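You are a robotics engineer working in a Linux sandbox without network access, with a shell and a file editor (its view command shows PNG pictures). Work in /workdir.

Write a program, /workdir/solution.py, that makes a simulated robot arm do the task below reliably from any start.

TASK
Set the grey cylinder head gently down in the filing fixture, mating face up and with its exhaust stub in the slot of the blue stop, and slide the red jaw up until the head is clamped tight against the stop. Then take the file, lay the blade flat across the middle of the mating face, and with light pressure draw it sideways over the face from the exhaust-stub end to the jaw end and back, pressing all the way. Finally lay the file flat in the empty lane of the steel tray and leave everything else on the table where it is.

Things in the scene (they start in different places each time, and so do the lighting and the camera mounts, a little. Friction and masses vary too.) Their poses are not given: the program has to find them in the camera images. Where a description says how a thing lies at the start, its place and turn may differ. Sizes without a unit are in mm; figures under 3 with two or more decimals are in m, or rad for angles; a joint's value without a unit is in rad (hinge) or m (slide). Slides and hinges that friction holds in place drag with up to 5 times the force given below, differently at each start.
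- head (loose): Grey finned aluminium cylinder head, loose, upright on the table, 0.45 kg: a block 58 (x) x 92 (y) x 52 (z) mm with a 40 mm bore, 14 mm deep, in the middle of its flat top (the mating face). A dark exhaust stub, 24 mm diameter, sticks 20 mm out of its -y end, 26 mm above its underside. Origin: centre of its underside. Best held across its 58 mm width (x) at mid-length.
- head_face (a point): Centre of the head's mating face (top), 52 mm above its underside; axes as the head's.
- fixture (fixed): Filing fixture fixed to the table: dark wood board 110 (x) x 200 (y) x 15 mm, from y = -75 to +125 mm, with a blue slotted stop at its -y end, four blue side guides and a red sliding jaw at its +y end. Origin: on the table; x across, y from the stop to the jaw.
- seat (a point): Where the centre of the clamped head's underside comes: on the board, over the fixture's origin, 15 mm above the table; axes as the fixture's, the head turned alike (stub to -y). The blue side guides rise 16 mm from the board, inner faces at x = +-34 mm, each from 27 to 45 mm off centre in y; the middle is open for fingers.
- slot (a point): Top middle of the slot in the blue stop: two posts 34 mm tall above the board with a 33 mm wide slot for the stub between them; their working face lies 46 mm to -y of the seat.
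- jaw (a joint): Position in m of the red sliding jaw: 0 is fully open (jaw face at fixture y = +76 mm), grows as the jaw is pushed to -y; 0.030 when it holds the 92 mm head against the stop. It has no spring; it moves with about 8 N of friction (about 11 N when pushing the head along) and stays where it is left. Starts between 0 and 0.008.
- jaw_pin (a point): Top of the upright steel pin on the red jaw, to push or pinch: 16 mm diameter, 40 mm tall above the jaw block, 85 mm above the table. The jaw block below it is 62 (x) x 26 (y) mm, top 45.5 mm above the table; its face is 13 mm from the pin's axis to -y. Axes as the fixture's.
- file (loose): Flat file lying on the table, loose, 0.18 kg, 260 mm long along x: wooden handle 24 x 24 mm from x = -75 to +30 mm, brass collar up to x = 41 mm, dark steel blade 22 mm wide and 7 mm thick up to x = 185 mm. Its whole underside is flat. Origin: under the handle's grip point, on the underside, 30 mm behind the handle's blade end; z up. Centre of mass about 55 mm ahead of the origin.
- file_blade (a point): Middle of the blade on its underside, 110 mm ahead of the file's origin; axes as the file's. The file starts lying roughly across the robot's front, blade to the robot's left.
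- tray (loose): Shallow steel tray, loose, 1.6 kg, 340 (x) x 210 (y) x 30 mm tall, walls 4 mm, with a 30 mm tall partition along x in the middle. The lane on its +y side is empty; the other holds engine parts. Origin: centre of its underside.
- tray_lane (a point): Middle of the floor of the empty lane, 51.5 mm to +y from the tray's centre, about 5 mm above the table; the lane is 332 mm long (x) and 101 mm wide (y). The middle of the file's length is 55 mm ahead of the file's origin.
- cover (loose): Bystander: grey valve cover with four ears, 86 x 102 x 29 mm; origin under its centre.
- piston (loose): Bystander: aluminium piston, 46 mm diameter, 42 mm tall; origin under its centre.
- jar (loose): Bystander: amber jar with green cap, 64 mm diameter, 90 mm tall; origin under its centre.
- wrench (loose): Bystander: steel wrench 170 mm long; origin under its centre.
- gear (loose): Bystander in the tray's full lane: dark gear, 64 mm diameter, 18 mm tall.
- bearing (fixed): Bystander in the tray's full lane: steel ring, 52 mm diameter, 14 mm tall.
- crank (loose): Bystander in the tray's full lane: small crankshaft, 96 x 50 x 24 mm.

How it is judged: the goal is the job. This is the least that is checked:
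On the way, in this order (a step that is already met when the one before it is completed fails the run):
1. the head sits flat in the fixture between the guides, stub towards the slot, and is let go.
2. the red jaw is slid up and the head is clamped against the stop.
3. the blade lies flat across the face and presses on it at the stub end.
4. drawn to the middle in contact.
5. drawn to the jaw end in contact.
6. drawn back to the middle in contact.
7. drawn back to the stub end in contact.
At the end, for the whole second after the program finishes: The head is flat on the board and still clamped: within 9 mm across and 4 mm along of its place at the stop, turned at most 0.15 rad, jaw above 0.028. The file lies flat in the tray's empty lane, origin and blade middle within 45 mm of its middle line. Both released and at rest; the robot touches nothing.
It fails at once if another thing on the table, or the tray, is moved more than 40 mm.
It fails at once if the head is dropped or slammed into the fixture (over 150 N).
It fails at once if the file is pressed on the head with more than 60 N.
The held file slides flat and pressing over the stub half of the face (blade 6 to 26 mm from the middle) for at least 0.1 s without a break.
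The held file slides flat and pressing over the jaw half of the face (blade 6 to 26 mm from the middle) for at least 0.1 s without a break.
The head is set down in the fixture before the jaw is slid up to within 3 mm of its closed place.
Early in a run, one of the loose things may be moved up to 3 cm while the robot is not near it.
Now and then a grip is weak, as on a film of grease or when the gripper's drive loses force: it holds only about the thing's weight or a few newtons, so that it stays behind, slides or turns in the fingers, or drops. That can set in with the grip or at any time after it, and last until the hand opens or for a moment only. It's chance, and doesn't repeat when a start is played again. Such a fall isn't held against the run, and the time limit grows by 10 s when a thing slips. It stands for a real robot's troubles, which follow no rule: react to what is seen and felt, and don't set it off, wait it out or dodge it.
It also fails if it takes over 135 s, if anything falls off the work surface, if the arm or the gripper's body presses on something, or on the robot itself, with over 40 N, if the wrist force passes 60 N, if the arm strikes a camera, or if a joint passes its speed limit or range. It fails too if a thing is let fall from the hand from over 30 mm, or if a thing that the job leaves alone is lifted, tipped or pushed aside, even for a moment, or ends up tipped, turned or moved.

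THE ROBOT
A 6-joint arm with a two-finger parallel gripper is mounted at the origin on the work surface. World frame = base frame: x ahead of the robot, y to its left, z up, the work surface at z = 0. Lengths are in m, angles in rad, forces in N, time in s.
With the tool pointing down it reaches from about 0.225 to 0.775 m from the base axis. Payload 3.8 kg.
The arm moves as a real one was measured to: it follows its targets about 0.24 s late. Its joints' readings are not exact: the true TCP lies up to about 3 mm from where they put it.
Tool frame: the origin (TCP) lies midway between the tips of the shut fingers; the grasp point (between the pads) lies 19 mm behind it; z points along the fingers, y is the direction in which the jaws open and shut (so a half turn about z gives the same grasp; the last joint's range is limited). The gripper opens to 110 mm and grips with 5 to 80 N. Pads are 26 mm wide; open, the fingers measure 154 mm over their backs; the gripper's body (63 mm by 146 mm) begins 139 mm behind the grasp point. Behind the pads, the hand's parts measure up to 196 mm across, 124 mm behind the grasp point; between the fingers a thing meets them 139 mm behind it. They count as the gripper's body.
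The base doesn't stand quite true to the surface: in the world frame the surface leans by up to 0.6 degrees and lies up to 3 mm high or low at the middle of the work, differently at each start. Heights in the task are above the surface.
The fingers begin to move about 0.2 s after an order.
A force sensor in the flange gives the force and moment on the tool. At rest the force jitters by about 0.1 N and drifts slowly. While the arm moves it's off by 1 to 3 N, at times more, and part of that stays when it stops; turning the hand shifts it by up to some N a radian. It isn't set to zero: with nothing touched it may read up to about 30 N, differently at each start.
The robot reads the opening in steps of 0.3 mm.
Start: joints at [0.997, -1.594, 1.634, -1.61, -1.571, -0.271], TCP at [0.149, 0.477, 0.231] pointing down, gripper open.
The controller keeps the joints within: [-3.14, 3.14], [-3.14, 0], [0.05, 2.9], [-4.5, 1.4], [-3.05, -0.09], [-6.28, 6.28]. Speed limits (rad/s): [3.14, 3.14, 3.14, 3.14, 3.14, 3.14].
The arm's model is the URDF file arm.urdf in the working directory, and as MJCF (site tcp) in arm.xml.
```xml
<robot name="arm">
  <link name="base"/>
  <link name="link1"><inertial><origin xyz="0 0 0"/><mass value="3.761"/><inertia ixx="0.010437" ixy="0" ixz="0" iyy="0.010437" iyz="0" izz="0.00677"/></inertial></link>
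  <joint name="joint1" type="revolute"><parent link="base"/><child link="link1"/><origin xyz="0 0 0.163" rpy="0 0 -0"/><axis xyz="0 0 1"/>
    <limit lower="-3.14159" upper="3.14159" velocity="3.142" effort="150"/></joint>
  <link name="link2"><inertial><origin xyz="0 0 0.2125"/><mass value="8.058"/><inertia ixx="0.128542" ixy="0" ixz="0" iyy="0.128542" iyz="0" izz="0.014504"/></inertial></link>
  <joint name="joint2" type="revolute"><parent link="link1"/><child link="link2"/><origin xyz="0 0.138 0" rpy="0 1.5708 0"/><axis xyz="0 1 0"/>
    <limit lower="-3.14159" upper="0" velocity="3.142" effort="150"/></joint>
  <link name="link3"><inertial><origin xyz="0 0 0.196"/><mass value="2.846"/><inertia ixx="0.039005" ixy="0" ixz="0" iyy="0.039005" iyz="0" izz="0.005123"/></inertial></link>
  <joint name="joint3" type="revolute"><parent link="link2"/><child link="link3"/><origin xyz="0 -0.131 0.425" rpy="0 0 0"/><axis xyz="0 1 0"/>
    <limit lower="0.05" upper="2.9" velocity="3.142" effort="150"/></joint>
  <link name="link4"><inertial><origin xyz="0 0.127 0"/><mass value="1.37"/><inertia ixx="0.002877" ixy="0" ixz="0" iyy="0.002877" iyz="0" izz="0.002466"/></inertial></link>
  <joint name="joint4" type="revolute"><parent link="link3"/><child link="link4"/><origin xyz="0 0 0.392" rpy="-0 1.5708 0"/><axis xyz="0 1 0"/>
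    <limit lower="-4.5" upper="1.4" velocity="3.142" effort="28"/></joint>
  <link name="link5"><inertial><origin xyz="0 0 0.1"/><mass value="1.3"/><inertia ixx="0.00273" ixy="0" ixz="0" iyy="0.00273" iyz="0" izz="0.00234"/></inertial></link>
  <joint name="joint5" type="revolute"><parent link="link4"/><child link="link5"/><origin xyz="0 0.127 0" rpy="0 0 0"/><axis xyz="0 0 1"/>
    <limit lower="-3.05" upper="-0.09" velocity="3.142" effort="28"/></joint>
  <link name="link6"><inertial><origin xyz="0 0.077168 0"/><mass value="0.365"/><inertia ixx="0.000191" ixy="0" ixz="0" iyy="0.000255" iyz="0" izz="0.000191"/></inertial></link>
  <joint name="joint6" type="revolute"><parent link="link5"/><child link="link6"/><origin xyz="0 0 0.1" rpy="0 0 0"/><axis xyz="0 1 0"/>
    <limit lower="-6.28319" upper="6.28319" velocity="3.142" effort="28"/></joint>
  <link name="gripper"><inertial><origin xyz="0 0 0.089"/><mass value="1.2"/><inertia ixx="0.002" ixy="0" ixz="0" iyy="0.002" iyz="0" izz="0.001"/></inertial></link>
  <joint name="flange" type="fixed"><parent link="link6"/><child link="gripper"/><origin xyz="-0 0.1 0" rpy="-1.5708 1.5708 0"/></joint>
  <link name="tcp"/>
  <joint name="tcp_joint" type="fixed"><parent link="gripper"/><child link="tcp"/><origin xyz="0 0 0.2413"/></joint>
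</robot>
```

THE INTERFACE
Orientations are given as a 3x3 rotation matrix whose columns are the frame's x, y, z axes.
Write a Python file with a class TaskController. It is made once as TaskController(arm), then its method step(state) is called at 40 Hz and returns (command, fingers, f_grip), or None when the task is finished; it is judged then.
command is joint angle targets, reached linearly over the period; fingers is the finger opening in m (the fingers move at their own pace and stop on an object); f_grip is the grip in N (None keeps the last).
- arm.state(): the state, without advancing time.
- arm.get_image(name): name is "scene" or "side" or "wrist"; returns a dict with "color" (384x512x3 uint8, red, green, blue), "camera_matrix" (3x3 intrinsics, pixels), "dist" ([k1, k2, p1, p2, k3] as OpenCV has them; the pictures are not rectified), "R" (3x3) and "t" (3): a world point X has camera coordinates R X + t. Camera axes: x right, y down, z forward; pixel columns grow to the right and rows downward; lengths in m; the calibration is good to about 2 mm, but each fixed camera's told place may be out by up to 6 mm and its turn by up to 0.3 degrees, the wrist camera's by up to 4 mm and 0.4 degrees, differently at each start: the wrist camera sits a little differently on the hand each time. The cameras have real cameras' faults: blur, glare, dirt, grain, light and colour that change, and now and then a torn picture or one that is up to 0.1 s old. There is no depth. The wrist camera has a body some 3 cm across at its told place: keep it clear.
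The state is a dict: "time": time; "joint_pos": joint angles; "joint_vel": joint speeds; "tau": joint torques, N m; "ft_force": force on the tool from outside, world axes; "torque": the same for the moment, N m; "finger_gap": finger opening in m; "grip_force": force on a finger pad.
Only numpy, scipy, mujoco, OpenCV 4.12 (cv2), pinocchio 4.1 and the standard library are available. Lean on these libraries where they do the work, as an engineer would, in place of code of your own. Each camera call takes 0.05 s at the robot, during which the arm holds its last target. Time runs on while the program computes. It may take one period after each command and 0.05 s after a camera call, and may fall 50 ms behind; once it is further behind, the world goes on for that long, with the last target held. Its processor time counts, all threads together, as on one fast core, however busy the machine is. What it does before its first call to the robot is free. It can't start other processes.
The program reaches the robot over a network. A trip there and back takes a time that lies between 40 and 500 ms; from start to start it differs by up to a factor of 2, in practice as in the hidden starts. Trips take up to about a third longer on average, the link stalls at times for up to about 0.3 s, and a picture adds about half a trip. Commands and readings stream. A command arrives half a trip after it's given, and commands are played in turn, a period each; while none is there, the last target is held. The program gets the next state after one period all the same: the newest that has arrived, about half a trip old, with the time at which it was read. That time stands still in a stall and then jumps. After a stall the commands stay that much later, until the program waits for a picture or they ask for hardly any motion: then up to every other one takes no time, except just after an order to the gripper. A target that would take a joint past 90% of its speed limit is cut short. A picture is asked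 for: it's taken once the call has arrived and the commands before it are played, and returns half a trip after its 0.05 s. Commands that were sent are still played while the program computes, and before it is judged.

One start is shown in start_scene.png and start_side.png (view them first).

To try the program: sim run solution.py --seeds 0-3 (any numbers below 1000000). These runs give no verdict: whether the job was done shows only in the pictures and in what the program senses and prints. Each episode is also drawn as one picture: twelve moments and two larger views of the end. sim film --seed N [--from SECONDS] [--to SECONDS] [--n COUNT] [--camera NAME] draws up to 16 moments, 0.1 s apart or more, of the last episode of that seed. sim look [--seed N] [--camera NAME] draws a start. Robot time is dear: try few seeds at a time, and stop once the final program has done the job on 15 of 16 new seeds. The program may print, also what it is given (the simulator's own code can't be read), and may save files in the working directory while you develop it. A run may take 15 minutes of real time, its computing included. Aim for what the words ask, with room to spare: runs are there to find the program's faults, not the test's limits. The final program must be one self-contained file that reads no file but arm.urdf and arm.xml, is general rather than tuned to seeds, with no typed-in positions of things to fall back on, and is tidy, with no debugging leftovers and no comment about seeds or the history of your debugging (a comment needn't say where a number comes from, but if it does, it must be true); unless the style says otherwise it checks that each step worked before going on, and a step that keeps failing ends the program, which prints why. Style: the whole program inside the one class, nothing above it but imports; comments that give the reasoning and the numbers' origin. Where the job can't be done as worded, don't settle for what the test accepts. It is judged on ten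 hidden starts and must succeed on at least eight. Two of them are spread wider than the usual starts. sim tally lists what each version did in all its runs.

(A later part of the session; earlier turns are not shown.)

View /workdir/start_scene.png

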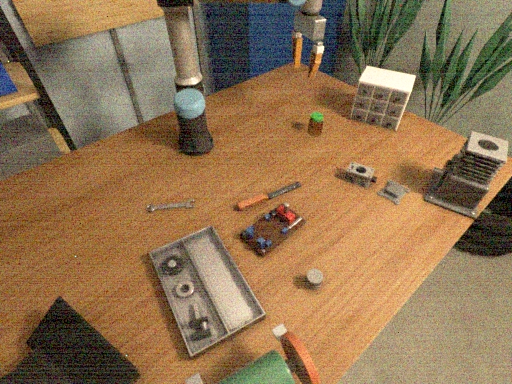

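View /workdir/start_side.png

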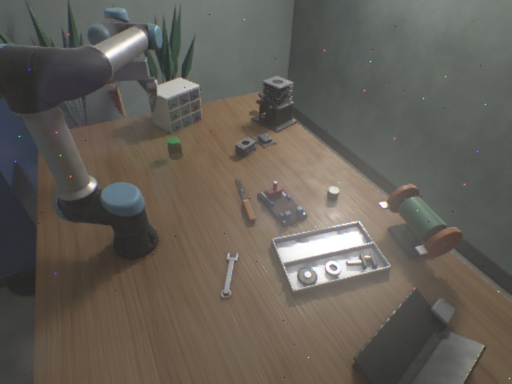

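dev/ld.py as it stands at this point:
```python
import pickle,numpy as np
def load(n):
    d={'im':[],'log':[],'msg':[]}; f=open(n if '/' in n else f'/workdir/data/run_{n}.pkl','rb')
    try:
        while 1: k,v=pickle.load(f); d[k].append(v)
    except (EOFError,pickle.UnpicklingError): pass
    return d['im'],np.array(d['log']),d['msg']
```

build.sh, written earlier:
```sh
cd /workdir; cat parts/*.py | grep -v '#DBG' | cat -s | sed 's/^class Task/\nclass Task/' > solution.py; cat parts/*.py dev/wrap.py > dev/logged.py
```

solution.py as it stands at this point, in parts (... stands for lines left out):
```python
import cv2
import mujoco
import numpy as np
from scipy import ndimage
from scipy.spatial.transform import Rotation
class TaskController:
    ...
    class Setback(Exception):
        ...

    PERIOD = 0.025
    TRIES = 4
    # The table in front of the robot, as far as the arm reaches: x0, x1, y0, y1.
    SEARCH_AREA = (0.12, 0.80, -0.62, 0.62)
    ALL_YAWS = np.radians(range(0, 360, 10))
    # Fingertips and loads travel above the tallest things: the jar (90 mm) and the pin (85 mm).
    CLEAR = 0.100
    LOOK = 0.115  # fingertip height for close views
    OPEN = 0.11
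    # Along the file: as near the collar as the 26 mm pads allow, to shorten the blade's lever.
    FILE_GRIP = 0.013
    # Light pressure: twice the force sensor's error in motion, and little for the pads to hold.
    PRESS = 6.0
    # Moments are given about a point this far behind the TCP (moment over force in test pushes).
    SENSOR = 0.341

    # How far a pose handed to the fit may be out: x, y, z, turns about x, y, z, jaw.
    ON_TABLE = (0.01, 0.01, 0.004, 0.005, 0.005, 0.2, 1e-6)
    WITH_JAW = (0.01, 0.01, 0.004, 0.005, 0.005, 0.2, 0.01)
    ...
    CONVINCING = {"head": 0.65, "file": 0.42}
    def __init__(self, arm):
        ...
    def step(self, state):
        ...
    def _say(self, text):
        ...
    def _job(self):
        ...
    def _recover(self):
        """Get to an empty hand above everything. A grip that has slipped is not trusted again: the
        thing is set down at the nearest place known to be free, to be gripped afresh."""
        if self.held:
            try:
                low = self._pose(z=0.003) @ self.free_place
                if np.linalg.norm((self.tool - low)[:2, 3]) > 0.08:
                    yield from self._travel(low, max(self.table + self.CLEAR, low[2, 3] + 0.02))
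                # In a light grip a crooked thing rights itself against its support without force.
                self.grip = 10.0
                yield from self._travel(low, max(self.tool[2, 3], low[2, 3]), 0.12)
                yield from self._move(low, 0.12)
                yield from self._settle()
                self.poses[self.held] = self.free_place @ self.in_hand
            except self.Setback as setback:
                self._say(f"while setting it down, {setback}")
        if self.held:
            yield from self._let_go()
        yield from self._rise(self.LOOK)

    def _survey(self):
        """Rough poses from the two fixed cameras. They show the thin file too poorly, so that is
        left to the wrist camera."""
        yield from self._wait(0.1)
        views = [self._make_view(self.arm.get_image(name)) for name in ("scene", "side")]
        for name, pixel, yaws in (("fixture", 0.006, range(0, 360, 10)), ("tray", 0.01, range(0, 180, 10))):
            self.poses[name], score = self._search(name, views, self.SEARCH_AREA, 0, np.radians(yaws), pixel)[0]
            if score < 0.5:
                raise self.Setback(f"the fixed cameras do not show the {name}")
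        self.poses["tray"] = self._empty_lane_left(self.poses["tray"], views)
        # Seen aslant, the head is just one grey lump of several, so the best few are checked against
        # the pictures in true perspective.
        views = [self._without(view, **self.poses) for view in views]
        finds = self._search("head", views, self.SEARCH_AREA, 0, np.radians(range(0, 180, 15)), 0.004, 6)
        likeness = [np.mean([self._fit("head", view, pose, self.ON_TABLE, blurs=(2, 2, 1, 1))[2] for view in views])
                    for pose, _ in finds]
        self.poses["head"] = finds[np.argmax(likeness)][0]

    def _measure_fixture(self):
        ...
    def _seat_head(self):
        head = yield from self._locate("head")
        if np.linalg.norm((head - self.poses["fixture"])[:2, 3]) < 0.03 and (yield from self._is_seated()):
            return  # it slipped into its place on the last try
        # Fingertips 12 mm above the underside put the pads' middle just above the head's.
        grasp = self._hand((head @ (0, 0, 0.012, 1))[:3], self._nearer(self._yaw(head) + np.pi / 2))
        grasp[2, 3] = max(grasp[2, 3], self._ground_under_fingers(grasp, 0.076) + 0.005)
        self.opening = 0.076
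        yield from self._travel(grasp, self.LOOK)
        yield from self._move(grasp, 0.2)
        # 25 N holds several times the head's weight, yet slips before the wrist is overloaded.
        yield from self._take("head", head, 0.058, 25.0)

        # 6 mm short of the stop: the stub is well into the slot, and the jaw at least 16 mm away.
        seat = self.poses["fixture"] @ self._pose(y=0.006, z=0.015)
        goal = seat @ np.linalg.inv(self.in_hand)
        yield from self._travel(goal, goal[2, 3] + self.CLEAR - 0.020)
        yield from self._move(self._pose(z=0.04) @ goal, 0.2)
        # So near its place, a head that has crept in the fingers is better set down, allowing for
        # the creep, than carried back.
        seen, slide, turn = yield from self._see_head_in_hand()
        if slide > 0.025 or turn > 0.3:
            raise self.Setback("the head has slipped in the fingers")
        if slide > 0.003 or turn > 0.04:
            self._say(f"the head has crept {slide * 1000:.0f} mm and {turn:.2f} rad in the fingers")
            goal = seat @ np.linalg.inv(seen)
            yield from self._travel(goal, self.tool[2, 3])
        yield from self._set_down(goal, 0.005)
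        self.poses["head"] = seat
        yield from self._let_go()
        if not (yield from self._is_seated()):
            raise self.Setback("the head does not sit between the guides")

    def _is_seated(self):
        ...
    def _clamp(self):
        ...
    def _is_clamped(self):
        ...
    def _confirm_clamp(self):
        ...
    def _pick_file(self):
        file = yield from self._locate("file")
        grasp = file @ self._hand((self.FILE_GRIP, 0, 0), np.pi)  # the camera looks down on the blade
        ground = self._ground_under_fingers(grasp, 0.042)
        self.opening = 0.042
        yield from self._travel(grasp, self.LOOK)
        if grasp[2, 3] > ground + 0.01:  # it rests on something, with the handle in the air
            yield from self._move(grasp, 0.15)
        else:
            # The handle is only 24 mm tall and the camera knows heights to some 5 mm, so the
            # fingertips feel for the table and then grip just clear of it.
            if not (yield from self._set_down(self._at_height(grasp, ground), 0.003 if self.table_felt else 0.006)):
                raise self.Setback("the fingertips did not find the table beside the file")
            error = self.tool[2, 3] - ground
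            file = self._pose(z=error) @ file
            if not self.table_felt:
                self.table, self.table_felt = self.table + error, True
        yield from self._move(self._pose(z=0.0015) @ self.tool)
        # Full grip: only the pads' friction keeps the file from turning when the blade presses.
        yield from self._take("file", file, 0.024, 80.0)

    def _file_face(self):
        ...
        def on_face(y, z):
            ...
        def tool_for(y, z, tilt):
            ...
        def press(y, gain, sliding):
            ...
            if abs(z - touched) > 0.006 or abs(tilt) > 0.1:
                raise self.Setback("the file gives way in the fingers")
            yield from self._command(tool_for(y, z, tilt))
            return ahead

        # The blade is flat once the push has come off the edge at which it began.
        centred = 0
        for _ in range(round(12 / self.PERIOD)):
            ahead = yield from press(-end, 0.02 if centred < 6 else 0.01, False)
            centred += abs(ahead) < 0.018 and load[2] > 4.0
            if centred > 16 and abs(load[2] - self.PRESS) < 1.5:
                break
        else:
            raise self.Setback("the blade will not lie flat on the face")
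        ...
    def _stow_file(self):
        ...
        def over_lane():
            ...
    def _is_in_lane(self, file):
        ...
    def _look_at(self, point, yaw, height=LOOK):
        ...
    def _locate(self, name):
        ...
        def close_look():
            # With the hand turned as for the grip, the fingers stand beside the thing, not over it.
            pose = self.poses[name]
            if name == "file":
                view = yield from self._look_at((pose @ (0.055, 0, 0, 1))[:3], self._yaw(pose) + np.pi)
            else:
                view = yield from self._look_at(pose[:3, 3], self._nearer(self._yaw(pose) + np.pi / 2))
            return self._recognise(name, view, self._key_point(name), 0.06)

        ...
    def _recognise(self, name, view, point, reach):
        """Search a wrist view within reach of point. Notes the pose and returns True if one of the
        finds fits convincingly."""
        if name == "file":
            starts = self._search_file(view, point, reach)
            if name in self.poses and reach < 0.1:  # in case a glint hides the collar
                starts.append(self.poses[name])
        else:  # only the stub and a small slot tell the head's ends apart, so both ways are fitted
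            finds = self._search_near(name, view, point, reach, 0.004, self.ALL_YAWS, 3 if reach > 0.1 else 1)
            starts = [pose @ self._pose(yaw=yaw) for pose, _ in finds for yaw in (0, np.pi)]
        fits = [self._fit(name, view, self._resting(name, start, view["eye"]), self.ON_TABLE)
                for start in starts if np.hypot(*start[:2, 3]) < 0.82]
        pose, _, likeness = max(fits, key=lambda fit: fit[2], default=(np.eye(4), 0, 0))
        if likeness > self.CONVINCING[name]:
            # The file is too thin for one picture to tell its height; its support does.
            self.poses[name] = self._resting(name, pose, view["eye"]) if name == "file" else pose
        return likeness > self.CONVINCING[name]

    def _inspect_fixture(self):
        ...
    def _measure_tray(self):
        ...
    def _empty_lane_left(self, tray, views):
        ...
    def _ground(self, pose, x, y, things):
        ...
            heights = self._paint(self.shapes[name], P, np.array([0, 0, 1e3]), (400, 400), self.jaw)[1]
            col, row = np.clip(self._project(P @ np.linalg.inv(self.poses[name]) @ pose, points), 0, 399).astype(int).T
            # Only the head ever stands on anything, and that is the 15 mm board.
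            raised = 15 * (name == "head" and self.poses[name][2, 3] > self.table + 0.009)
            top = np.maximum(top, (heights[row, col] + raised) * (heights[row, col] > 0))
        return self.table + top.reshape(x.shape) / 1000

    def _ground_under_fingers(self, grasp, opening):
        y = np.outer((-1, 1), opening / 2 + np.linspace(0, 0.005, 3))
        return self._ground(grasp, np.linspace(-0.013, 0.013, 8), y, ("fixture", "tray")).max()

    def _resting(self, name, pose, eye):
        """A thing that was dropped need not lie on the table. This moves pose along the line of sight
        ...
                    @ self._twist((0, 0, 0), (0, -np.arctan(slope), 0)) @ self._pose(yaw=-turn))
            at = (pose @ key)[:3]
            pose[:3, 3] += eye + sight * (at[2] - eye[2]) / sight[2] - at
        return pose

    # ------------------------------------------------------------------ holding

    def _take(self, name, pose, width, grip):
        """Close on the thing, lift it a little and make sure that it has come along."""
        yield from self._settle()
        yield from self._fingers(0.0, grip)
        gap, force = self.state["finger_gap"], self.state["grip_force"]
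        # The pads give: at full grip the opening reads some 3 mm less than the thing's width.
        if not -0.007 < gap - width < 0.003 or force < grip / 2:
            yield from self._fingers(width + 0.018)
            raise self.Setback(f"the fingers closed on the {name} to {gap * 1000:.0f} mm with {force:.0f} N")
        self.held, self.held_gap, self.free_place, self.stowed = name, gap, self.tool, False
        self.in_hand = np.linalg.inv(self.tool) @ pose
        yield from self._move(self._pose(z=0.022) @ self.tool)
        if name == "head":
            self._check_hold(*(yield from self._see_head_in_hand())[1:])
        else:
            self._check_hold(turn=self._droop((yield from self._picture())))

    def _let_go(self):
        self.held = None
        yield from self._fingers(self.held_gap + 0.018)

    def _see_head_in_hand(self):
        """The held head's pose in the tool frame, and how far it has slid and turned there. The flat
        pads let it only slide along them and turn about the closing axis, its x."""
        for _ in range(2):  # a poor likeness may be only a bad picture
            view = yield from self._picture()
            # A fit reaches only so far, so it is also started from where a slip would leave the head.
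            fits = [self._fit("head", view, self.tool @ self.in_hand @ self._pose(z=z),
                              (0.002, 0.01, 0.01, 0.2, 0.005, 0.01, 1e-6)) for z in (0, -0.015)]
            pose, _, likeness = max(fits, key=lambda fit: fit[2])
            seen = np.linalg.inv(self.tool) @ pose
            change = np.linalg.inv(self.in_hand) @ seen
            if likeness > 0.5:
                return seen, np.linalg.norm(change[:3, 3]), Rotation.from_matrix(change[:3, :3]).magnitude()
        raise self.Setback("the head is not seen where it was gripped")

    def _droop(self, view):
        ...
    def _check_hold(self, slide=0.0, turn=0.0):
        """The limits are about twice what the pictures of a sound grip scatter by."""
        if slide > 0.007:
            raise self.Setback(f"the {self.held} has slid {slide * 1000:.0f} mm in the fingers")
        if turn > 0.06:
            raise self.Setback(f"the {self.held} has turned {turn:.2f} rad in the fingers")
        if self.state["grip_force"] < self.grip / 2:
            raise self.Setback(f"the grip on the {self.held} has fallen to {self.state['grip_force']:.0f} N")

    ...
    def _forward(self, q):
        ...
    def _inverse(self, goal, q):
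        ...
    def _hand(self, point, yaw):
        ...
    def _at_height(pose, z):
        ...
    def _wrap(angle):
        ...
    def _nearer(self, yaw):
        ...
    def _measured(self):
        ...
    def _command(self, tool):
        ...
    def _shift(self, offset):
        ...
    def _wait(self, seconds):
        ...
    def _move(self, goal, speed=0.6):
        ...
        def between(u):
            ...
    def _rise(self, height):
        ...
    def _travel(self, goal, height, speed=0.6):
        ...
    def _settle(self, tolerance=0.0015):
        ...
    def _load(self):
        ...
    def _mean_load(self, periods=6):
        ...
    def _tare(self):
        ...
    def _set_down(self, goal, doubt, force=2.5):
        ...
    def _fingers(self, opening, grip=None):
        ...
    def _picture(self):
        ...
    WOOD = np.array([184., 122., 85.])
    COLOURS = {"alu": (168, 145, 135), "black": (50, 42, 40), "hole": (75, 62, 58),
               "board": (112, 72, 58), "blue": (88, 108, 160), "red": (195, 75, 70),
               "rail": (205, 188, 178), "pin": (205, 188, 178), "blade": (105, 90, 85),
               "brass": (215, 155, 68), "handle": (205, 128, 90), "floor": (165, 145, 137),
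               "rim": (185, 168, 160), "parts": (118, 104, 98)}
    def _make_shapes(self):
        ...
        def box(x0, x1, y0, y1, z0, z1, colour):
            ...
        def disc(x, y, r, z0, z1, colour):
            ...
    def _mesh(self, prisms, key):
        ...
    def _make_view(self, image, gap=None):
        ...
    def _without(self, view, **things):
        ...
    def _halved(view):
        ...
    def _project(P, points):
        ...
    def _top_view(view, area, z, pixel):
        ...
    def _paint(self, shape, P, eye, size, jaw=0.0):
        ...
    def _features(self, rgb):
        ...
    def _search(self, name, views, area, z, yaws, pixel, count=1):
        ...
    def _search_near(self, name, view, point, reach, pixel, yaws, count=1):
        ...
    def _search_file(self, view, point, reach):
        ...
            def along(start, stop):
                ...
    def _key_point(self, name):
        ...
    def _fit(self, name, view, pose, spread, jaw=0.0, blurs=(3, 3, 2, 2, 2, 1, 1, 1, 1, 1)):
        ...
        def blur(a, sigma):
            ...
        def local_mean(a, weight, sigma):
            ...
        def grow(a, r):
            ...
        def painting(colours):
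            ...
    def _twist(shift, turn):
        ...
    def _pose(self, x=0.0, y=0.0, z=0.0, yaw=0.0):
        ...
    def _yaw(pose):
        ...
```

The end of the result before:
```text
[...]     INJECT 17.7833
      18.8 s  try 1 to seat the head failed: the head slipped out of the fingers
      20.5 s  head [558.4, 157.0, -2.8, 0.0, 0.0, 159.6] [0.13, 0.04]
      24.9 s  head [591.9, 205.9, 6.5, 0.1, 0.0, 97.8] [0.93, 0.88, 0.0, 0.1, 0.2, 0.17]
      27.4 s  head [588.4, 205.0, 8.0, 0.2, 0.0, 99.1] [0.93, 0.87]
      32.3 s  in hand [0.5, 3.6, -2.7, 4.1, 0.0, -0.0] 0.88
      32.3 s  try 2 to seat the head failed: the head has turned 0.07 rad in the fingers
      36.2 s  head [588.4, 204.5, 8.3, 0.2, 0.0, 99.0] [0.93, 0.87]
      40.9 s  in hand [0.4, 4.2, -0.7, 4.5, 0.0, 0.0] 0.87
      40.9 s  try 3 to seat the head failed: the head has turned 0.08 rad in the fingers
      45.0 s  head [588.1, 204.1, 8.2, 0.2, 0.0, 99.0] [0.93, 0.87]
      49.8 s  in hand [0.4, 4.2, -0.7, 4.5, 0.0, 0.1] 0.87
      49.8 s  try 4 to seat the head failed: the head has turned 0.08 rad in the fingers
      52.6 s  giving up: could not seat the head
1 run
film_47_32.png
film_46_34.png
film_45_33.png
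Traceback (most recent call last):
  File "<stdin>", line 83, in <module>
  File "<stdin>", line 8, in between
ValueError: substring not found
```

```bash
cd /workdir; python - <<'E'
import sys; sys.path.insert(0,'dev')
from ld import load
import numpy as np
for n,t in (('6bc67',48.5),('1d1de',85.8),('43928',49.9)):
    _,L,_=load(n); w=L[(L[:,0]>t-1.3)&(L[:,0]<t+.1)][::2]; print(n,[(round(r[0],2),round(r[13]*1e3,1),round(r[14])) for r in w.tolist()])
E
grep -n "_check_hold\|The file's handle is much\|def _inspect" parts/10_job.py
```

```text
6bc67 [(47.23, 41.9, 0), (47.27, 41.9, 0), (47.33, 41.9, 0), (47.38, 41.9, 0), (47.44, 41.9, 0), (47.49, 35.2, 0), (47.55, 21.4, 80), (47.6, 21.4, 80), (47.65, 21.4, 80), (47.67, 21.4, 80), (47.73, 21.1, 46), (47.77, 21.9, 27), (47.86, 22.2, 25), (47.91, 22.2, 25), (47.95, 22.2, 25), (47.98, 22.2, 25), (48.02, 22.2, 25), (48.08, 22.2, 25), (48.11, 22.2, 25), (48.16, 22.2, 25), (48.21, 22.2, 25), (48.27, 22.2, 25), (48.32, 22.2, 25), (48.37, 22.2, 25), (48.38, 23.8, 4), (48.43, 34.2, 0), (48.48, 39.2, 0), (48.59, 41.7, 0)]
1d1de [(84.51, 41.9, 0), (84.54, 41.9, 0), (84.57, 41.9, 0), (84.62, 40.3, 0), (84.71, 21.4, 80), (84.76, 21.4, 80), (84.78, 21.4, 80), (84.83, 21.4, 80), (84.9, 20.8, 52), (84.95, 21.6, 37), (85.01, 21.6, 35), (85.06, 21.6, 35), (85.11, 21.6, 35), (85.14, 21.6, 35), (85.19, 21.6, 35), (85.26, 21.6, 35), (85.31, 21.6, 35), (85.34, 21.6, 35), (85.39, 21.6, 35), (85.44, 21.6, 35), (85.5, 21.6, 35), (85.55, 21.6, 35), (85.6, 21.6, 35), (85.65, 22.2, 19), (85.69, 30.7, 0), (85.74, 37.9, 0), (85.79, 40.6, 0), (85.87, 41.7, 0)]
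43928 [(48.61, 41.9, 0), (48.67, 39.0, 0), (48.72, 25.1, 1), (48.77, 21.4, 80), (48.83, 21.4, 80), (48.88, 21.4, 80), (48.92, 21.6, 31), (48.98, 21.9, 26), (49.02, 22.2, 25), (49.08, 22.2, 25), (49.12, 22.2, 25), (49.17, 22.2, 25), (49.2, 22.2, 25), (49.25, 22.2, 25), (49.3, 22.2, 25), (49.34, 22.2, 25), (49.39, 22.2, 25), (49.44, 22.2, 25), (49.45, 22.2, 25), (49.49, 22.2, 25), (49.54, 22.2, 25), (49.66, 22.2, 25), (49.71, 22.2, 25), (49.74, 23.8, 4), (49.79, 34.2, 0), (49.84, 39.2, 0), (49.87, 40.3, 0), (49.92, 41.4, 0), (49.97, 41.9, 0)]
219:        self._check_hold(turn=droop)
271:            self._check_hold(turn=self._droop((yield from self._picture())))
287:        self._check_hold(turn=self._droop(view))
359:    def _inspect_fixture(self):
458:            self._check_hold(*(yield from self._see_head_in_hand())[1:])
460:            self._check_hold(turn=self._droop((yield from self._picture())))
495:    def _check_hold(self, slide=0.0, turn=0.0):
```

```bash
cd /workdir; cat > dev/ed.py <<'E'
class Ed:
    def __init__(s,f): s.f=f; s.s=open(f).read()
    def rep(s,a,b):
        assert a in s.s,a
        s.s=s.s.replace(a,b)
    def between(s,a,b,new):
        i=s.s.index(a); j=s.s.index(b,i); s.s=s.s[:i]+new+s.s[j:]
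    def save(s): open(s.f,'w').write(s.s)
E
python - <<'E' && sh dev/build.sh && cat solution.py | sed -n 1,560p
import sys; sys.path.insert(0,'dev')
from ed import Ed
e=Ed('parts/10_job.py'); rep,between=e.rep,e.between
between('''        if self.held:
            try:
                low''','''    def _survey''','''        for action in (self._put_back, lambda: self._rise(self.LOOK)):
            try:
                yield from action()
            except self.Setback as setback:
                self._say(f"while recovering, {setback}")

    def _put_back(self):
        if not self.held:
            return
        low = self._pose(z=0.003) @ self.free_place
        if np.linalg.norm((self.tool - low)[:2, 3]) > 0.08:
            yield from self._travel(low, self.table + self.CLEAR)
        # In a light grip a crooked thing rights itself against its support without force.
        self.grip = 10.0
        yield from self._travel(low, max(self.tool[2, 3], low[2, 3]), 0.12)
        yield from self._move(low, 0.12)
        yield from self._settle()
        self.poses[self.held] = self.free_place @ self.in_hand
        yield from self._let_go()

''')
rep('''        yield from self._take("head", head, 0.058, 25.0)
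''','''        yield from self._take("head", head, 0.058, 25.0, 0.022)
        seen, slide, turn = yield from self._see_head_in_hand()
        self._check_hold(slide > 0.007 or turn > 0.3)
        if turn > 0.04:  # it came along but is tilted, so it lay tilted: the hand will allow for that
            self.in_hand = seen
''')
rep("if slide > 0.003 or","if slide > 0.004 or")
rep('''        yield from self._take("file", file, 0.024, 80.0)
''','''        yield from self._take("file", file, 0.024, 80.0, 0.028)
        self._check_hold(self._droop((yield from self._picture())) > self.DROOP)
''')
rep("self._check_hold(turn=droop)","self._check_hold(droop > self.DROOP)")
rep("            self._check_hold(turn=self._droop((yield from self._picture())))\n        else:\n            yield from self._locate","            self._check_hold(self._droop((yield from self._picture())) > self.DROOP)\n        else:\n            yield from self._locate")
rep("self._check_hold(turn=self._droop(view))","self._check_hold(self._droop(view) > self.DROOP)")
between('''    def _take(''','''    def _let_go''','''    def _take(self, name, pose, width, grip, lift):
        """Close on the thing and lift it a little: far enough to see whether it comes along."""
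        yield from self._settle()
        for _ in range(2):
            yield from self._fingers(0.0, grip)
            gap = self.state["finger_gap"]
            # The pads give: at full grip the opening reads up to 4 mm less than the thing's width.
            if -0.007 < gap - width < 0.003 and self._grip_is_firm():
                break
            trouble = f"the fingers closed on the {name} to {gap * 1000:.0f} mm with {self.state['grip_force']:.0f} N"
            self._say(trouble)
            yield from self._fingers(width + 0.018)
        else:
            raise self.Setback(f"no firm grip on the {name}")
        self.held, self.held_gap, self.free_place, self.stowed = name, gap, self.tool, False
        self.in_hand = np.linalg.inv(self.tool) @ pose
        yield from self._move(self._pose(z=lift) @ self.tool)

    def _grip_is_firm(self):
        return self.state["grip_force"] > 0.75 * self.grip

'''.replace('''trouble = f"the fingers closed on the {name} to {gap * 1000:.0f} mm with {self.state['grip_force']:.0f} N"
            self._say(trouble)''','''self._say(f"the fingers closed on the {name} to {gap * 1000:.0f} mm with {self.state['grip_force']:.0f} N")'''))
rep('''            change = np.linalg.inv(self.in_hand) @ seen
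''','''            change, face = np.linalg.inv(self.in_hand) @ seen, np.array([0, 0, 0.052, 1])
''')
rep("np.linalg.norm(change[:3, 3]), Rot","np.linalg.norm(change @ face - face), Rot")
between('''    def _check_hold''','''            raise self.Setback(f"the grip on''','''    def _check_hold(self, slipped):
        if slipped:
            raise self.Setback(f"the {self.held} has slipped in the fingers")
        if not self._grip_is_firm():
''')
rep('''self._ground_under_fingers(grasp, 0.076)''','''self._ground_under_fingers("head", grasp, 0.076)''')
rep('''self._ground_under_fingers(grasp, 0.042)''','''self._ground_under_fingers("file", grasp, 0.042)''')
rep("def _ground_under_fingers(self, grasp, opening):","def _ground_under_fingers(self, name, grasp, opening):")
rep('''y, ("fixture", "tray")).max()''','''y, set(self.poses) - {name}).max()''')
rep('''        pose, _, likeness = max(fits, key=lambda fit: fit[2], default=(np.eye(4), 0, 0))
''','''        pose, _, likeness = max(fits, key=lambda fit: fit[2] + self._slot_bonus(view, fit[0]) * (name == "head"),
                                default=(np.eye(4), 0, 0))
''')
rep('''    def _inspect_fixture''','''    def _slot_bonus(self, view, head):
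        """The head has a dark slot across its face, 32 mm from the middle at the end without the stub.
        It is too small to count for much in the likeness, but it is the surest sign of which end is which."""
        strip = self._top_view({**view, "P": view["P"] @ head}, (-0.008, 0.008, 0.023, 0.040), 0.052, 0.001)[0]
        strip = strip.mean((1, 2))
        return 0.3 * np.clip(1 - strip[6:13].min() / max(min(strip[:5].max(), strip[14:].max()), 1), 0, 0.5)

    def _inspect_fixture''')
rep("self._key_point(name), 0.06)","self._key_point(name), 0.09)")
rep("range(round(12 / self.PERIOD))","range(round(10 / self.PERIOD))")
e.save()
e=Ed('parts/00_head.py')
e.rep("CLEAR = 0.100","CLEAR = 0.105")
e.rep('''    # Light pressure''','''    # The file's sag (rad) that means a slip. Sound grips read up to 0.05; a blade left on the table
    # by the 28 mm trial lift makes 0.16.
    DROOP = 0.085
    # Light pressure''')
e.save()
E
```

```text
import cv2
import mujoco
import numpy as np
from scipy import ndimage
from scipy.spatial.transform import Rotation


class TaskController:
    """Clamps the cylinder head in the fixture, draw-files its face and puts the file away.

    The job is one generator, and each yield is one control period. The fixed cameras say roughly
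    where things are, the wrist camera says exactly, and the force sensor finds the heights and the
    end of the jaw's travel. Poses are 4x4 matrices in the world frame."""

    class Setback(Exception):
        """A step did not work; the message says why."""

    PERIOD = 0.025
    TRIES = 4
    # The table in front of the robot, as far as the arm reaches: x0, x1, y0, y1.
    SEARCH_AREA = (0.12, 0.80, -0.62, 0.62)
    ALL_YAWS = np.radians(range(0, 360, 10))
    # Fingertips and loads travel above the tallest things: the jar (90 mm) and the pin (85 mm).
    CLEAR = 0.105
    LOOK = 0.115  # fingertip height for close views
    OPEN = 0.11
    # Along the file: as near the collar as the 26 mm pads allow, to shorten the blade's lever.
    FILE_GRIP = 0.013
    # The file's sag (rad) that means a slip. Sound grips read up to 0.05; a blade left on the table
    # by the 28 mm trial lift makes 0.16.
    DROOP = 0.085
    # Light pressure: twice the force sensor's error in motion, and little for the pads to hold.
    PRESS = 6.0
    # Moments are given about a point this far behind the TCP (moment over force in test pushes).
    SENSOR = 0.341

    # How far a pose handed to the fit may be out: x, y, z, turns about x, y, z, jaw.
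    ON_TABLE = (0.01, 0.01, 0.004, 0.005, 0.005, 0.2, 1e-6)
    WITH_JAW = (0.01, 0.01, 0.004, 0.005, 0.005, 0.2, 0.01)
    # The likeness above which a fit is believed. The file's teeth glint, so it scores lower.
    CONVINCING = {"head": 0.65, "file": 0.42}

    def __init__(self, arm):
        cv2.setNumThreads(1)
        self.arm = arm
        self.model = mujoco.MjModel.from_xml_path("arm.xml")
        self.data = mujoco.MjData(self.model)
        self.shapes = self._make_shapes()
        self.camera_shift = np.zeros(3)  # true minus told place of the wrist camera, in its axes
        self.poses = {}                  # where each thing was last seen
        self.jaw, self.drag = 0.004, 8.0
        self.table, self.table_felt = 0.0, False
        self.held = None                 # name of the thing in the fingers
        self.stowed = False              # the file has been let go in the tray
        self.opening, self.grip = self.OPEN, 20.0
        self.job = None

    def step(self, state):
        self.state = state
        if self.job is None:
            self.q = np.array(state["joint_pos"])
            self.tool = self._forward(self.q)
            self.job = self._job()
        # With all put down and the hand clear, last checks must not run past the 135 s allowed.
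        if self.stowed and state["time"] > 129 and self.tool[2, 3] > self.CLEAR:
            self._say("stopping: no time to finish the last checks")
            return None
        try:
            next(self.job)
        except StopIteration:
            return None
        return self.q.copy(), self.opening, self.grip

    def _say(self, text):
        print(f"{self.state['time']:6.1f} s  {text}")

    # ------------------------------------------------------------------ the job

    def _job(self):
        steps = (("find the things", self._survey), ("measure the fixture", self._measure_fixture),
                 ("seat the head", self._seat_head), ("clamp the head", self._clamp),
                 ("file the face", self._file_face), ("put the file away", self._stow_file),
                 ("leave the head clamped", self._confirm_clamp))
        for title, action in steps:
            for attempt in range(1, self.TRIES + 1):
                try:
                    yield from action()
                    self._say(f"done: {title}")
                    break
                except self.Setback as setback:
                    self._say(f"try {attempt} to {title} failed: {setback}")
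                    yield from self._recover()
            else:
                self._say(f"giving up: could not {title}")
                return

    def _recover(self):
        """Get to an empty hand above everything. A grip that has slipped is not trusted again: the
        thing is set down at the nearest place known to be free, to be gripped afresh."""
        for action in (self._put_back, lambda: self._rise(self.LOOK)):
            try:
                yield from action()
            except self.Setback as setback:
                self._say(f"while recovering, {setback}")

    def _put_back(self):
        if not self.held:
            return
        low = self._pose(z=0.003) @ self.free_place
        if np.linalg.norm((self.tool - low)[:2, 3]) > 0.08:
            yield from self._travel(low, self.table + self.CLEAR)
        # In a light grip a crooked thing rights itself against its support without force.
        self.grip = 10.0
        yield from self._travel(low, max(self.tool[2, 3], low[2, 3]), 0.12)
        yield from self._move(low, 0.12)
        yield from self._settle()
        self.poses[self.held] = self.free_place @ self.in_hand
        yield from self._let_go()

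    def _survey(self):
        """Rough poses from the two fixed cameras. They show the thin file too poorly, so that is
        left to the wrist camera."""
        yield from self._wait(0.1)
        views = [self._make_view(self.arm.get_image(name)) for name in ("scene", "side")]
        for name, pixel, yaws in (("fixture", 0.006, range(0, 360, 10)), ("tray", 0.01, range(0, 180, 10))):
            self.poses[name], score = self._search(name, views, self.SEARCH_AREA, 0, np.radians(yaws), pixel)[0]
            if score < 0.5:
                raise self.Setback(f"the fixed cameras do not show the {name}")
        self.poses["tray"] = self._empty_lane_left(self.poses["tray"], views)
        # Seen aslant, the head is just one grey lump of several, so the best few are checked against
        # the pictures in true perspective.
        views = [self._without(view, **self.poses) for view in views]
        finds = self._search("head", views, self.SEARCH_AREA, 0, np.radians(range(0, 180, 15)), 0.004, 6)
        likeness = [np.mean([self._fit("head", view, pose, self.ON_TABLE, blurs=(2, 2, 1, 1))[2] for view in views])
                    for pose, _ in finds]
        self.poses["head"] = finds[np.argmax(likeness)][0]

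    def _measure_fixture(self):
        """Two views half a turn apart. The wrist camera's mounting error shifts them in opposite
        directions, so their mean is right and half their difference is that error."""
        yaw, fits = self._nearer(self._yaw(self.poses["fixture"]) + np.pi / 2), []
        for turn in (0, np.pi):
            view = yield from self._look_at(self._key_point("fixture"), yaw + turn)
            pose = self._search_near("fixture", view, self._key_point("fixture"), 0.06, 0.004, self.ALL_YAWS)[0][0]
            pose, jaw, likeness = self._fit("fixture", view, pose, self.WITH_JAW, self.jaw)
            if likeness < 0.5:
                raise self.Setback("the wrist camera does not show the fixture clearly")
            self.poses["fixture"] = pose
            fits.append((pose, jaw))
        (a, jaw_a), (b, jaw_b) = fits
        error = (a - b)[:3, 3] / 2 * (1, 1, 0)
        if np.linalg.norm(error) > 0.009 or abs(self._wrap(self._yaw(a) - self._yaw(b))) > 0.03:
            raise self.Setback("the two views of the fixture disagree")
        self.camera_shift = self.camera_shift + view["R"] @ error
        self.poses["fixture"] = self._pose(*(a + b)[:3, 3] / 2, self._yaw(a + b))
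        self.jaw, self.table = (jaw_a + jaw_b) / 2, self.poses["fixture"][2, 3]

    def _seat_head(self):
        head = yield from self._locate("head")
        if np.linalg.norm((head - self.poses["fixture"])[:2, 3]) < 0.03 and (yield from self._is_seated()):
            return  # it slipped into its place on the last try
        # Fingertips 12 mm above the underside put the pads' middle just above the head's.
        grasp = self._hand((head @ (0, 0, 0.012, 1))[:3], self._nearer(self._yaw(head) + np.pi / 2))
        grasp[2, 3] = max(grasp[2, 3], self._ground_under_fingers("head", grasp, 0.076) + 0.005)
        self.opening = 0.076
        yield from self._travel(grasp, self.LOOK)
        yield from self._move(grasp, 0.2)
        # 25 N holds several times the head's weight, yet slips before the wrist is overloaded.
        yield from self._take("head", head, 0.058, 25.0, 0.022)
        seen, slide, turn = yield from self._see_head_in_hand()
        self._check_hold(slide > 0.007 or turn > 0.3)
        if turn > 0.04:  # it came along but is tilted, so it lay tilted: the hand will allow for that
            self.in_hand = seen

        # 6 mm short of the stop: the stub is well into the slot, and the jaw at least 16 mm away.
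        seat = self.poses["fixture"] @ self._pose(y=0.006, z=0.015)
        goal = seat @ np.linalg.inv(self.in_hand)
        yield from self._travel(goal, goal[2, 3] + self.CLEAR - 0.020)
        yield from self._move(self._pose(z=0.04) @ goal, 0.2)
        # So near its place, a head that has crept in the fingers is better set down, allowing for
        # the creep, than carried back.
        seen, slide, turn = yield from self._see_head_in_hand()
        if slide > 0.025 or turn > 0.3:
            raise self.Setback("the head has slipped in the fingers")
        if slide > 0.004 or turn > 0.04:
            self._say(f"the head has crept {slide * 1000:.0f} mm and {turn:.2f} rad in the fingers")
            goal = seat @ np.linalg.inv(seen)
            yield from self._travel(goal, self.tool[2, 3])
        yield from self._set_down(goal, 0.005)
        self.poses["head"] = seat
        yield from self._let_go()
        if not (yield from self._is_seated()):
            raise self.Setback("the head does not sit between the guides")

    def _is_seated(self):
        """Between the guides the head has 5 mm to either side; on one it is 8 mm or more too high."""
        across, along, up, turned = yield from self._inspect_fixture()
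        return abs(across) < 0.006 and -0.003 < along < 0.030 and up < 0.007 and abs(turned) < 0.12

    def _clamp(self):
        """Push the flat back of the jaw block with the edges of both shut fingers. That is a firmer
        contact than one finger's sloping back has with the round pin."""
        fixture = self.poses["fixture"]
        push = -fixture[:3, 1]
        # The block's back is at y = 102 mm less the jaw's position, and the fingers' edges are 13 mm
        # from the tool's axis. The tips pass 10 mm above the board.
        closed = (fixture @ (0, 0.102 - 0.030 + 0.013, 0.025, 1))[:3]
        start = self._hand(closed - (0.030 - self.jaw + 0.008) * push, self._nearer(self._yaw(fixture) + np.pi / 2))
        self.opening, self.grip = 0.0, 60.0
        yield from self._travel(start, self.LOOK)
        yield from self._move(start, 0.2)
        yield from self._tare()

        # The jaw drags with anything from 8 to 43 N and the wrist may bear 60 N, so the stop is told
        # by a rise over the drag felt on the way. The arm yields about 1 mm per 4 N and its force is
        # heard of up to a second late: near the end, speed is cut to the force there is to spare.
        recent, seen_at = [0.0] * 5, None
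        for _ in range(round(30 / self.PERIOD)):
            recent = recent[1:] + [np.linalg.norm((self._load() - self.zero)[:3])]
            force, left = np.median(recent), (closed - self._measured()) @ push
            if left > 0.007:
                self.drag = max(self.drag, force)
            tight = min(self.drag + 11, 51)
            if force > tight or left < -0.015:
                break
            if (closed - self.tool[:3, 3]) @ push + self.drag / 6500 > 0.004:
                speed = 0.012  # judged by the command, which is not late, and too small a yield
            else:
                speed = 0.003 if left > 0.004 else np.clip((54 - tight) / 8000, 0.0008, 0.003)
            fresh, seen_at = self.state["time"] != seen_at, self.state["time"]  # stand still in a stall
            yield from self._shift(push * speed * self.PERIOD * fresh)
        self._say(f"the jaw dragged with {self.drag:.0f} N and was pushed up with {force:.0f} N")
        yield from self._move(self._pose(*(self._measured() - self.tool[:3, 3] - 0.006 * push)) @ self.tool)
        self.jaw, self.poses["head"] = 0.030, fixture @ self._pose(z=0.015)
        if not (yield from self._is_clamped()) or force <= tight:
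            self.drag = max(self.drag, min(force, 40))  # if that was only drag, push harder next time
            raise self.Setback("the head is not tight against the stop")

    def _is_clamped(self):
        across, along, up, turned = yield from self._inspect_fixture()
        return self.jaw > 0.0285 and abs(along) < 0.0025 and abs(across) < 0.007 and up < 0.007 and abs(turned) < 0.1

    def _confirm_clamp(self):
        """Filing might have worked the jaw loose."""
        if not (yield from self._is_clamped()):
            yield from self._clamp()

    def _pick_file(self):
        file = yield from self._locate("file")
        grasp = file @ self._hand((self.FILE_GRIP, 0, 0), np.pi)  # the camera looks down on the blade
        ground = self._ground_under_fingers("file", grasp, 0.042)
        self.opening = 0.042
        yield from self._travel(grasp, self.LOOK)
        if grasp[2, 3] > ground + 0.01:  # it rests on something, with the handle in the air
            yield from self._move(grasp, 0.15)
        else:
            # The handle is only 24 mm tall and the camera knows heights to some 5 mm, so the
            # fingertips feel for the table and then grip just clear of it.
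            if not (yield from self._set_down(self._at_height(grasp, ground), 0.003 if self.table_felt else 0.006)):
                raise self.Setback("the fingertips did not find the table beside the file")
            error = self.tool[2, 3] - ground
            file = self._pose(z=error) @ file
            if not self.table_felt:
                self.table, self.table_felt = self.table + error, True
        yield from self._move(self._pose(z=0.0015) @ self.tool)
        # Full grip: only the pads' friction keeps the file from turning when the blade presses.
        yield from self._take("file", file, 0.024, 80.0, 0.028)
        self._check_hold(self._droop((yield from self._picture())) > self.DROOP)

    def _file_face(self):
        yield from self._pick_file()
        fixture = self.poses["fixture"]
        # The blade points away from the robot, which keeps the hand well within reach.
        yaw = self._yaw(fixture) + np.pi * (fixture[:2, 0] @ fixture[:2, 3] < 0)
        middle = (self.poses["head"] @ (0, 0, 0.052, 1))[:2]
        lever = 0.110 - self.FILE_GRIP  # from the grip to the middle of the blade
< truncated lines 277-310 >
...          nonlocal z, tilt, load
            load = load + 0.2 * (self._load() - self.zero - load)
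            face, force = on_face(y, z), load[:3]
            if sliding:  # friction then acts across the blade, so force read along it is only error
                force = force - face[:3, 0] * (force @ face[:3, 0])
            moment = load[3:] + np.cross((self.tool @ (0, 0, -self.SENSOR, 1) - face[:, 3])[:3], force)
            ahead = np.clip(-moment @ face[:3, 1] / max(force[2], 1.5), -0.029, 0.029)
            rise = -gain * ahead * self.PERIOD
            z += rise
            tilt += rise / (lever + ahead) + 0.0022 * (self.PRESS - force[2]) * self.PERIOD
            if abs(z - touched) > 0.006 or abs(tilt) > 0.1:
                raise self.Setback("the file gives way in the fingers")
            yield from self._command(tool_for(y, z, tilt))
            return ahead

        # The blade is flat once the push has come off the edge at which it began.
        centred = 0
        for _ in range(round(10 / self.PERIOD)):
            ahead = yield from press(-end, 0.02 if centred < 6 else 0.01, False)
            centred += abs(ahead) < 0.018 and load[2] > 4.0
            if centred > 16 and abs(load[2] - self.PRESS) < 1.5:
                break
        else:
            raise self.Setback("the blade will not lie flat on the face")

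        # There and back in 7 s, then a second more for the last readings to come in.
        forces = []
        for t in np.arange(0, 8, self.PERIOD):
            yield from press(-end * np.cos(2 * np.pi * min(t / 7, 1)), 0.012, t > 1.5)
            forces.append(load[2])
            if load[2] < 2.5:
                raise self.Setback("the blade lost its pressure on the face")
        self._say(f"the blade was drawn there and back with {min(forces):.1f} to {max(forces):.1f} N")
        yield from self._move(tool_for(-end, z + 0.012, 0))

    def _stow_file(self):
        if self.held:
            self._check_hold(self._droop((yield from self._picture())) > self.DROOP)
        else:
            yield from self._locate("file")
            if self._is_in_lane(self.poses["file"]):
                return
            yield from self._pick_file()

        def over_lane():
            tray = self.poses["tray"]
            lane = self._pose(*(tray @ (0, 0.0515, 0, 1))[:2], self.table + 0.005, self._nearer(self._yaw(tray)) + np.pi)
            return lane @ self._pose(x=-0.055) @ np.linalg.inv(self.in_hand)

        yield from self._travel(over_lane(), self.table + self.CLEAR)
        view = yield from self._measure_tray()
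        self.free_place = goal = over_lane()
        yield from self._travel(goal, self.tool[2, 3])
        self._check_hold(self._droop(view) > self.DROOP)
        yield from self._move(self._pose(z=0.035) @ goal, 0.2)
        # The table's lean adds up to 5 mm between here and where its height was felt.
        yield from self._set_down(goal, 0.008)
        self.poses["file"] = goal @ self.in_hand
        yield from self._let_go()
        self.stowed = True
        if not self._is_in_lane((yield from self._locate("file"))):
            raise self.Setback("the file does not lie in the lane")

    def _is_in_lane(self, file):
        """Both ends inside the 332 x 101 mm lane, allowing for the file's 24 mm width."""
        ends = np.linalg.inv(self.poses["tray"]) @ file @ np.array([[-0.075, 0, 0, 1], [0.185, 0, 0, 1]]).T
        return np.all(np.abs(ends[0]) < 0.164) and np.all(np.abs(ends[1] - 0.0515) < 0.036)

    # ------------------------------------------------------------------ looking

    def _look_at(self, point, yaw, height=LOOK):
        """A wrist view of point. The camera is 70 mm off the tool's axis; with the point 45 mm off
        it on that side, it is seen from nearly straight above and clear of the fingers."""
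        yield from self._rise(self.LOOK)
        self.opening = self.OPEN  # only now: lower down, opening fingers could strike a neighbour
        yield from self._move(self._at_height(self._hand(point, yaw) @ self._pose(x=0.045), height))
        yield from self._fingers(self.OPEN)
        view = yield from self._picture()
        if "file" not in self.poses:  # every view is a chance to notice it
            self._recognise("file", view, view["eye"], 0.3)
        return view

    def _locate(self, name):
        """The exact pose of the head or the file, which may have been moved or dropped since it was
        last seen. It is looked for there first, then from high up across the robot's front."""
        def close_look():
            # With the hand turned as for the grip, the fingers stand beside the thing, not over it.
            pose = self.poses[name]
            if name == "file":
                view = yield from self._look_at((pose @ (0.055, 0, 0, 1))[:3], self._yaw(pose) + np.pi)
            else:
                view = yield from self._look_at(pose[:3, 3], self._nearer(self._yaw(pose) + np.pi / 2))
            return self._recognise(name, view, self._key_point(name), 0.09)

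        if name in self.poses and (yield from close_look()):
            return self.poses[name]
        for azimuth in (None, 0.0, 0.7, -0.7):
            point = self.tool[:3, 3] if azimuth is None else 0.5 * np.array([np.cos(azimuth), np.sin(azimuth), 0])
            point = point * min(1, 0.65 / np.hypot(*point[:2]))
            view = yield from self._look_at(point, np.arctan2(point[1], point[0]) + np.pi, 0.25)
            if self._recognise(name, view, point, 0.3) and (yield from close_look()):
                return self.poses[name]
        raise self.Setback(f"the {name} is nowhere to be seen lying upright")

    def _recognise(self, name, view, point, reach):
        """Search a wrist view within reach of point. Notes the pose and returns True if one of the
        finds fits convincingly."""
        if name == "file":
            starts = self._search_file(view, point, reach)
            if name in self.poses and reach < 0.1:  # in case a glint hides the collar
                starts.append(self.poses[name])
        else:  # only the stub and a small slot tell the head's ends apart, so both ways are fitted
            finds = self._search_near(name, view, point, reach, 0.004, self.ALL_YAWS, 3 if reach > 0.1 else 1)
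            starts = [pose @ self._pose(yaw=yaw) for pose, _ in finds for yaw in (0, np.pi)]
        fits = [self._fit(name, view, self._resting(name, start, view["eye"]), self.ON_TABLE)
                for start in starts if np.hypot(*start[:2, 3]) < 0.82]
        pose, _, likeness = max(fits, key=lambda fit: fit[2] + self._slot_bonus(view, fit[0]) * (name == "head"),
                                default=(np.eye(4), 0, 0))
        if likeness > self.CONVINCING[name]:
            # The file is too thin for one picture to tell its height; its support does.
            self.poses[name] = self._resting(name, pose, view["eye"]) if name == "file" else pose
        return likeness > self.CONVINCING[name]

    def _slot_bonus(self, view, head):
        """The head has a dark slot across its face, 32 mm from the middle at the end without the stub.
        It is too small to count for much in the likeness, but it is the surest sign of which end is which."""
        strip = self._top_view({**view, "P": view["P"] @ head}, (-0.008, 0.008, 0.023, 0.040), 0.052, 0.001)[0]
        strip = strip.mean((1, 2))
        return 0.3 * np.clip(1 - strip[6:13].min() / max(min(strip[:5].max(), strip[14:].max()), 1), 0, 0.5)

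    def _inspect_fixture(self):
        """Measure the jaw and the head in the fixture. Returns how far the head is from its clamped
        place: across, along, up and turned. Both are taken from one picture, so its errors cancel."""
        fixture = self.poses["fixture"]
        for _ in range(2):
            view = yield from self._look_at(self._key_point("fixture"), self._nearer(self._yaw(fixture) + np.pi / 2))
            head, _, likeness = self._fit("head", view, self.poses["head"], (0.01, 0.01, 0.01, 0.005, 0.005, 0.2, 1e-6))
            seen, jaw, clearness = self._fit("fixture", self._without(view, head=head), fixture, self.WITH_JAW, self.jaw)
            if likeness > 0.6 and clearness > 0.4:
                place = np.linalg.inv(seen) @ head
                self.jaw, self.poses["head"] = jaw, fixture @ place
                return *(place @ (0, 0, 0.052, 1))[:3] - (0, 0, 0.067), self._yaw(place)
        raise self.Setback("the head is not seen in the fixture")

    def _measure_tray(self):
        """The tray is loose and may have been moved since the survey. Returns the view used."""
        yaws = self._yaw(self.poses["tray"]) + np.radians(range(-18, 19, 3))
        for _ in range(2):
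            view = yield from self._picture()
            clear = self._without(view, file=self.tool @ self.in_hand)
            pose = self._search_near("tray", clear, self._key_point("tray"), 0.055, 0.006, yaws)[0][0]
            pose, _, likeness = self._fit("tray", self._halved(clear), pose, self.ON_TABLE)
            if likeness > 0.2:
                self.poses["tray"] = self._pose(*pose[:2, 3], self.table, self._yaw(pose))
                return view
        raise self.Setback("the wrist camera does not show the tray clearly")

    def _empty_lane_left(self, tray, views):
        """The tray's pose, turned if need be so that the lane with less detail in it is at +y."""
        detail = np.zeros(2)
        for view in views:
            for i, y in enumerate((-0.0515, 0.0515)):
                lane, _ = self._top_view({**view, "P": view["P"] @ tray}, (-0.12, 0.12, y - 0.02, y + 0.02), 0.015, 0.004)
                # Walls and their shadows run along the lane, so only change along it counts.
                lane = cv2.GaussianBlur(lane.mean(2), (0, 0), 1)
                detail[i] += np.abs(lane[:, 4:] - lane[:, :-4]).mean()
        return tray if detail[1] < detail[0] else tray @ self._pose(yaw=np.pi)

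    def _ground(self, pose, x, y, things):
        """The heights under a grid of points given in the frame pose: the table's or the things'."""
        x, y = np.meshgrid(x, y)
        points = np.c_[x.ravel(), y.ravel(), np.zeros(x.size)]
        top = np.zeros(x.size)
        for name in things:
            # Painted from straight above at 1 mm a pixel, a shape becomes a map of its heights.
            P = np.array([[1000., 0, 0, 200], [0, 1000, 0, 200], [0, 0, 0, 1]])
            heights = self._paint(self.shapes[name], P, np.array([0, 0, 1e3]), (400, 400), self.jaw)[1]
            col, row = np.clip(self._project(P @ np.linalg.inv(self.poses[name]) @ pose, points), 0, 399).astype(int).T
            # Only the head ever stands on anything, and that is the 15 mm board.
            raised = 15 * (name == "head" and self.poses[name][2, 3] > self.table + 0.009)
            top = np.maximum(top, (heights[row, col] + raised) * (heights[row, col] > 0))
        return self.table + top.reshape(x.shape) / 1000

    def _ground_under_fingers(self, name, grasp, opening):
        y = np.outer((-1, 1), opening / 2 + np.linspace(0, 0.005, 3))
        return self._ground(grasp, np.linspace(-0.013, 0.013, 8), y, set(self.poses) - {name}).max()

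    def _resting(self, name, pose, eye):
        """A thing that was dropped need not lie on the table. This moves pose along the line of sight
        until it lies on what is under it, tilted lengthwise so that its centre of mass is lowest."""
        key = np.r_[self.shapes[name]["key"], 1]
        sight, yaw = (pose @ key)[:3] - eye, self._yaw(pose)
        # The footprints are a little small, so that a thing merely beside a wall is not put on it.
        if name == "file":
            turn, centre, length, width, things = 0, 0.055, (-0.07, 0.18), 0.006, ("fixture", "tray", "head")
        else:
            turn, centre, length, width, things = np.pi / 2, 0, (-0.04, 0.04), 0.024, ("fixture", "tray")
        x, slopes = np.linspace(*length, 84), np.linspace(-0.4, 0.4, 81)
        for _ in range(3):
            profile = self._ground(pose @ self._pose(yaw=turn), x, np.linspace(-width, width, 7), things).max(0)
            height = (profile - np.outer(slopes, x - centre)).max(1)
            slope = slopes[height.argmin()]
            pose = (self._pose(z=height.min() - slope * centre, yaw=yaw + turn)
                    @ self._twist((0, 0, 0), (0, -np.arctan(slope), 0)) @ self._pose(yaw=-turn))
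            at = (pose @ key)[:3]
            pose[:3, 3] += eye + sight * (at[2] - eye[2]) / sight[2] - at
        return pose

    # ------------------------------------------------------------------ holding

    def _take(self, name, pose, width, grip, lift):
        """Close on the thing and lift it a little: far enough to see whether it comes along."""
        yield from self._settle()
        for _ in range(2):
            yield from self._fingers(0.0, grip)
            gap = self.state["finger_gap"]
            # The pads give: at full grip the opening reads up to 4 mm less than the thing's width.
            if -0.007 < gap - width < 0.003 and self._grip_is_firm():
                break
            self._say(f"the fingers closed on the {name} to {gap * 1000:.0f} mm with {self.state['grip_force']:.0f} N")
            yield from self._fingers(width + 0.018)
        else:
            raise self.Setback(f"no firm grip on the {name}")
        self.held, self.held_gap, self.free_place, self.stowed = name, gap, self.tool, False
        self.in_hand = np.linalg.inv(self.tool) @ pose
        yield from self._move(self._pose(z=lift) @ self.tool)

    def _grip_is_firm(self):
        return self.state["grip_force"] > 0.75 * self.grip

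    def _let_go(self):
        self.held = None
        yield from self._fingers(self.held_gap + 0.018)

    def _see_head_in_hand(self):
        """The held head's pose in the tool frame, and how far it has slid and turned there. The flat
        pads let it only slide along them and turn about the closing axis, its x."""
        for _ in range(2):  # a poor likeness may be only a bad picture
            view = yield from self._picture()
            # A fit reaches only so far, so it is also started from where a slip would leave the head.
            fits = [self._fit("head", view, self.tool @ self.in_hand @ self._pose(z=z),
                              (0.002, 0.01, 0.01, 0.2, 0.005, 0.01, 1e-6)) for z in (0, -0.015)]
            pose, _, likeness = max(fits, key=lambda fit: fit[2])
            seen = np.linalg.inv(self.tool) @ pose
            change, face = np.linalg.inv(self.in_hand) @ seen, np.array([0, 0, 0.052, 1])
            if likeness > 0.5:
                return seen, np.linalg.norm(change @ face - face), Rotation.from_matrix(change[:3, :3]).magnitude()
        raise self.Setback("the head is not seen where it was gripped")

    def _droop(self, view):
        """How far the held file has sagged, in rad. It is gripped behind its centre of mass, so a weak
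```

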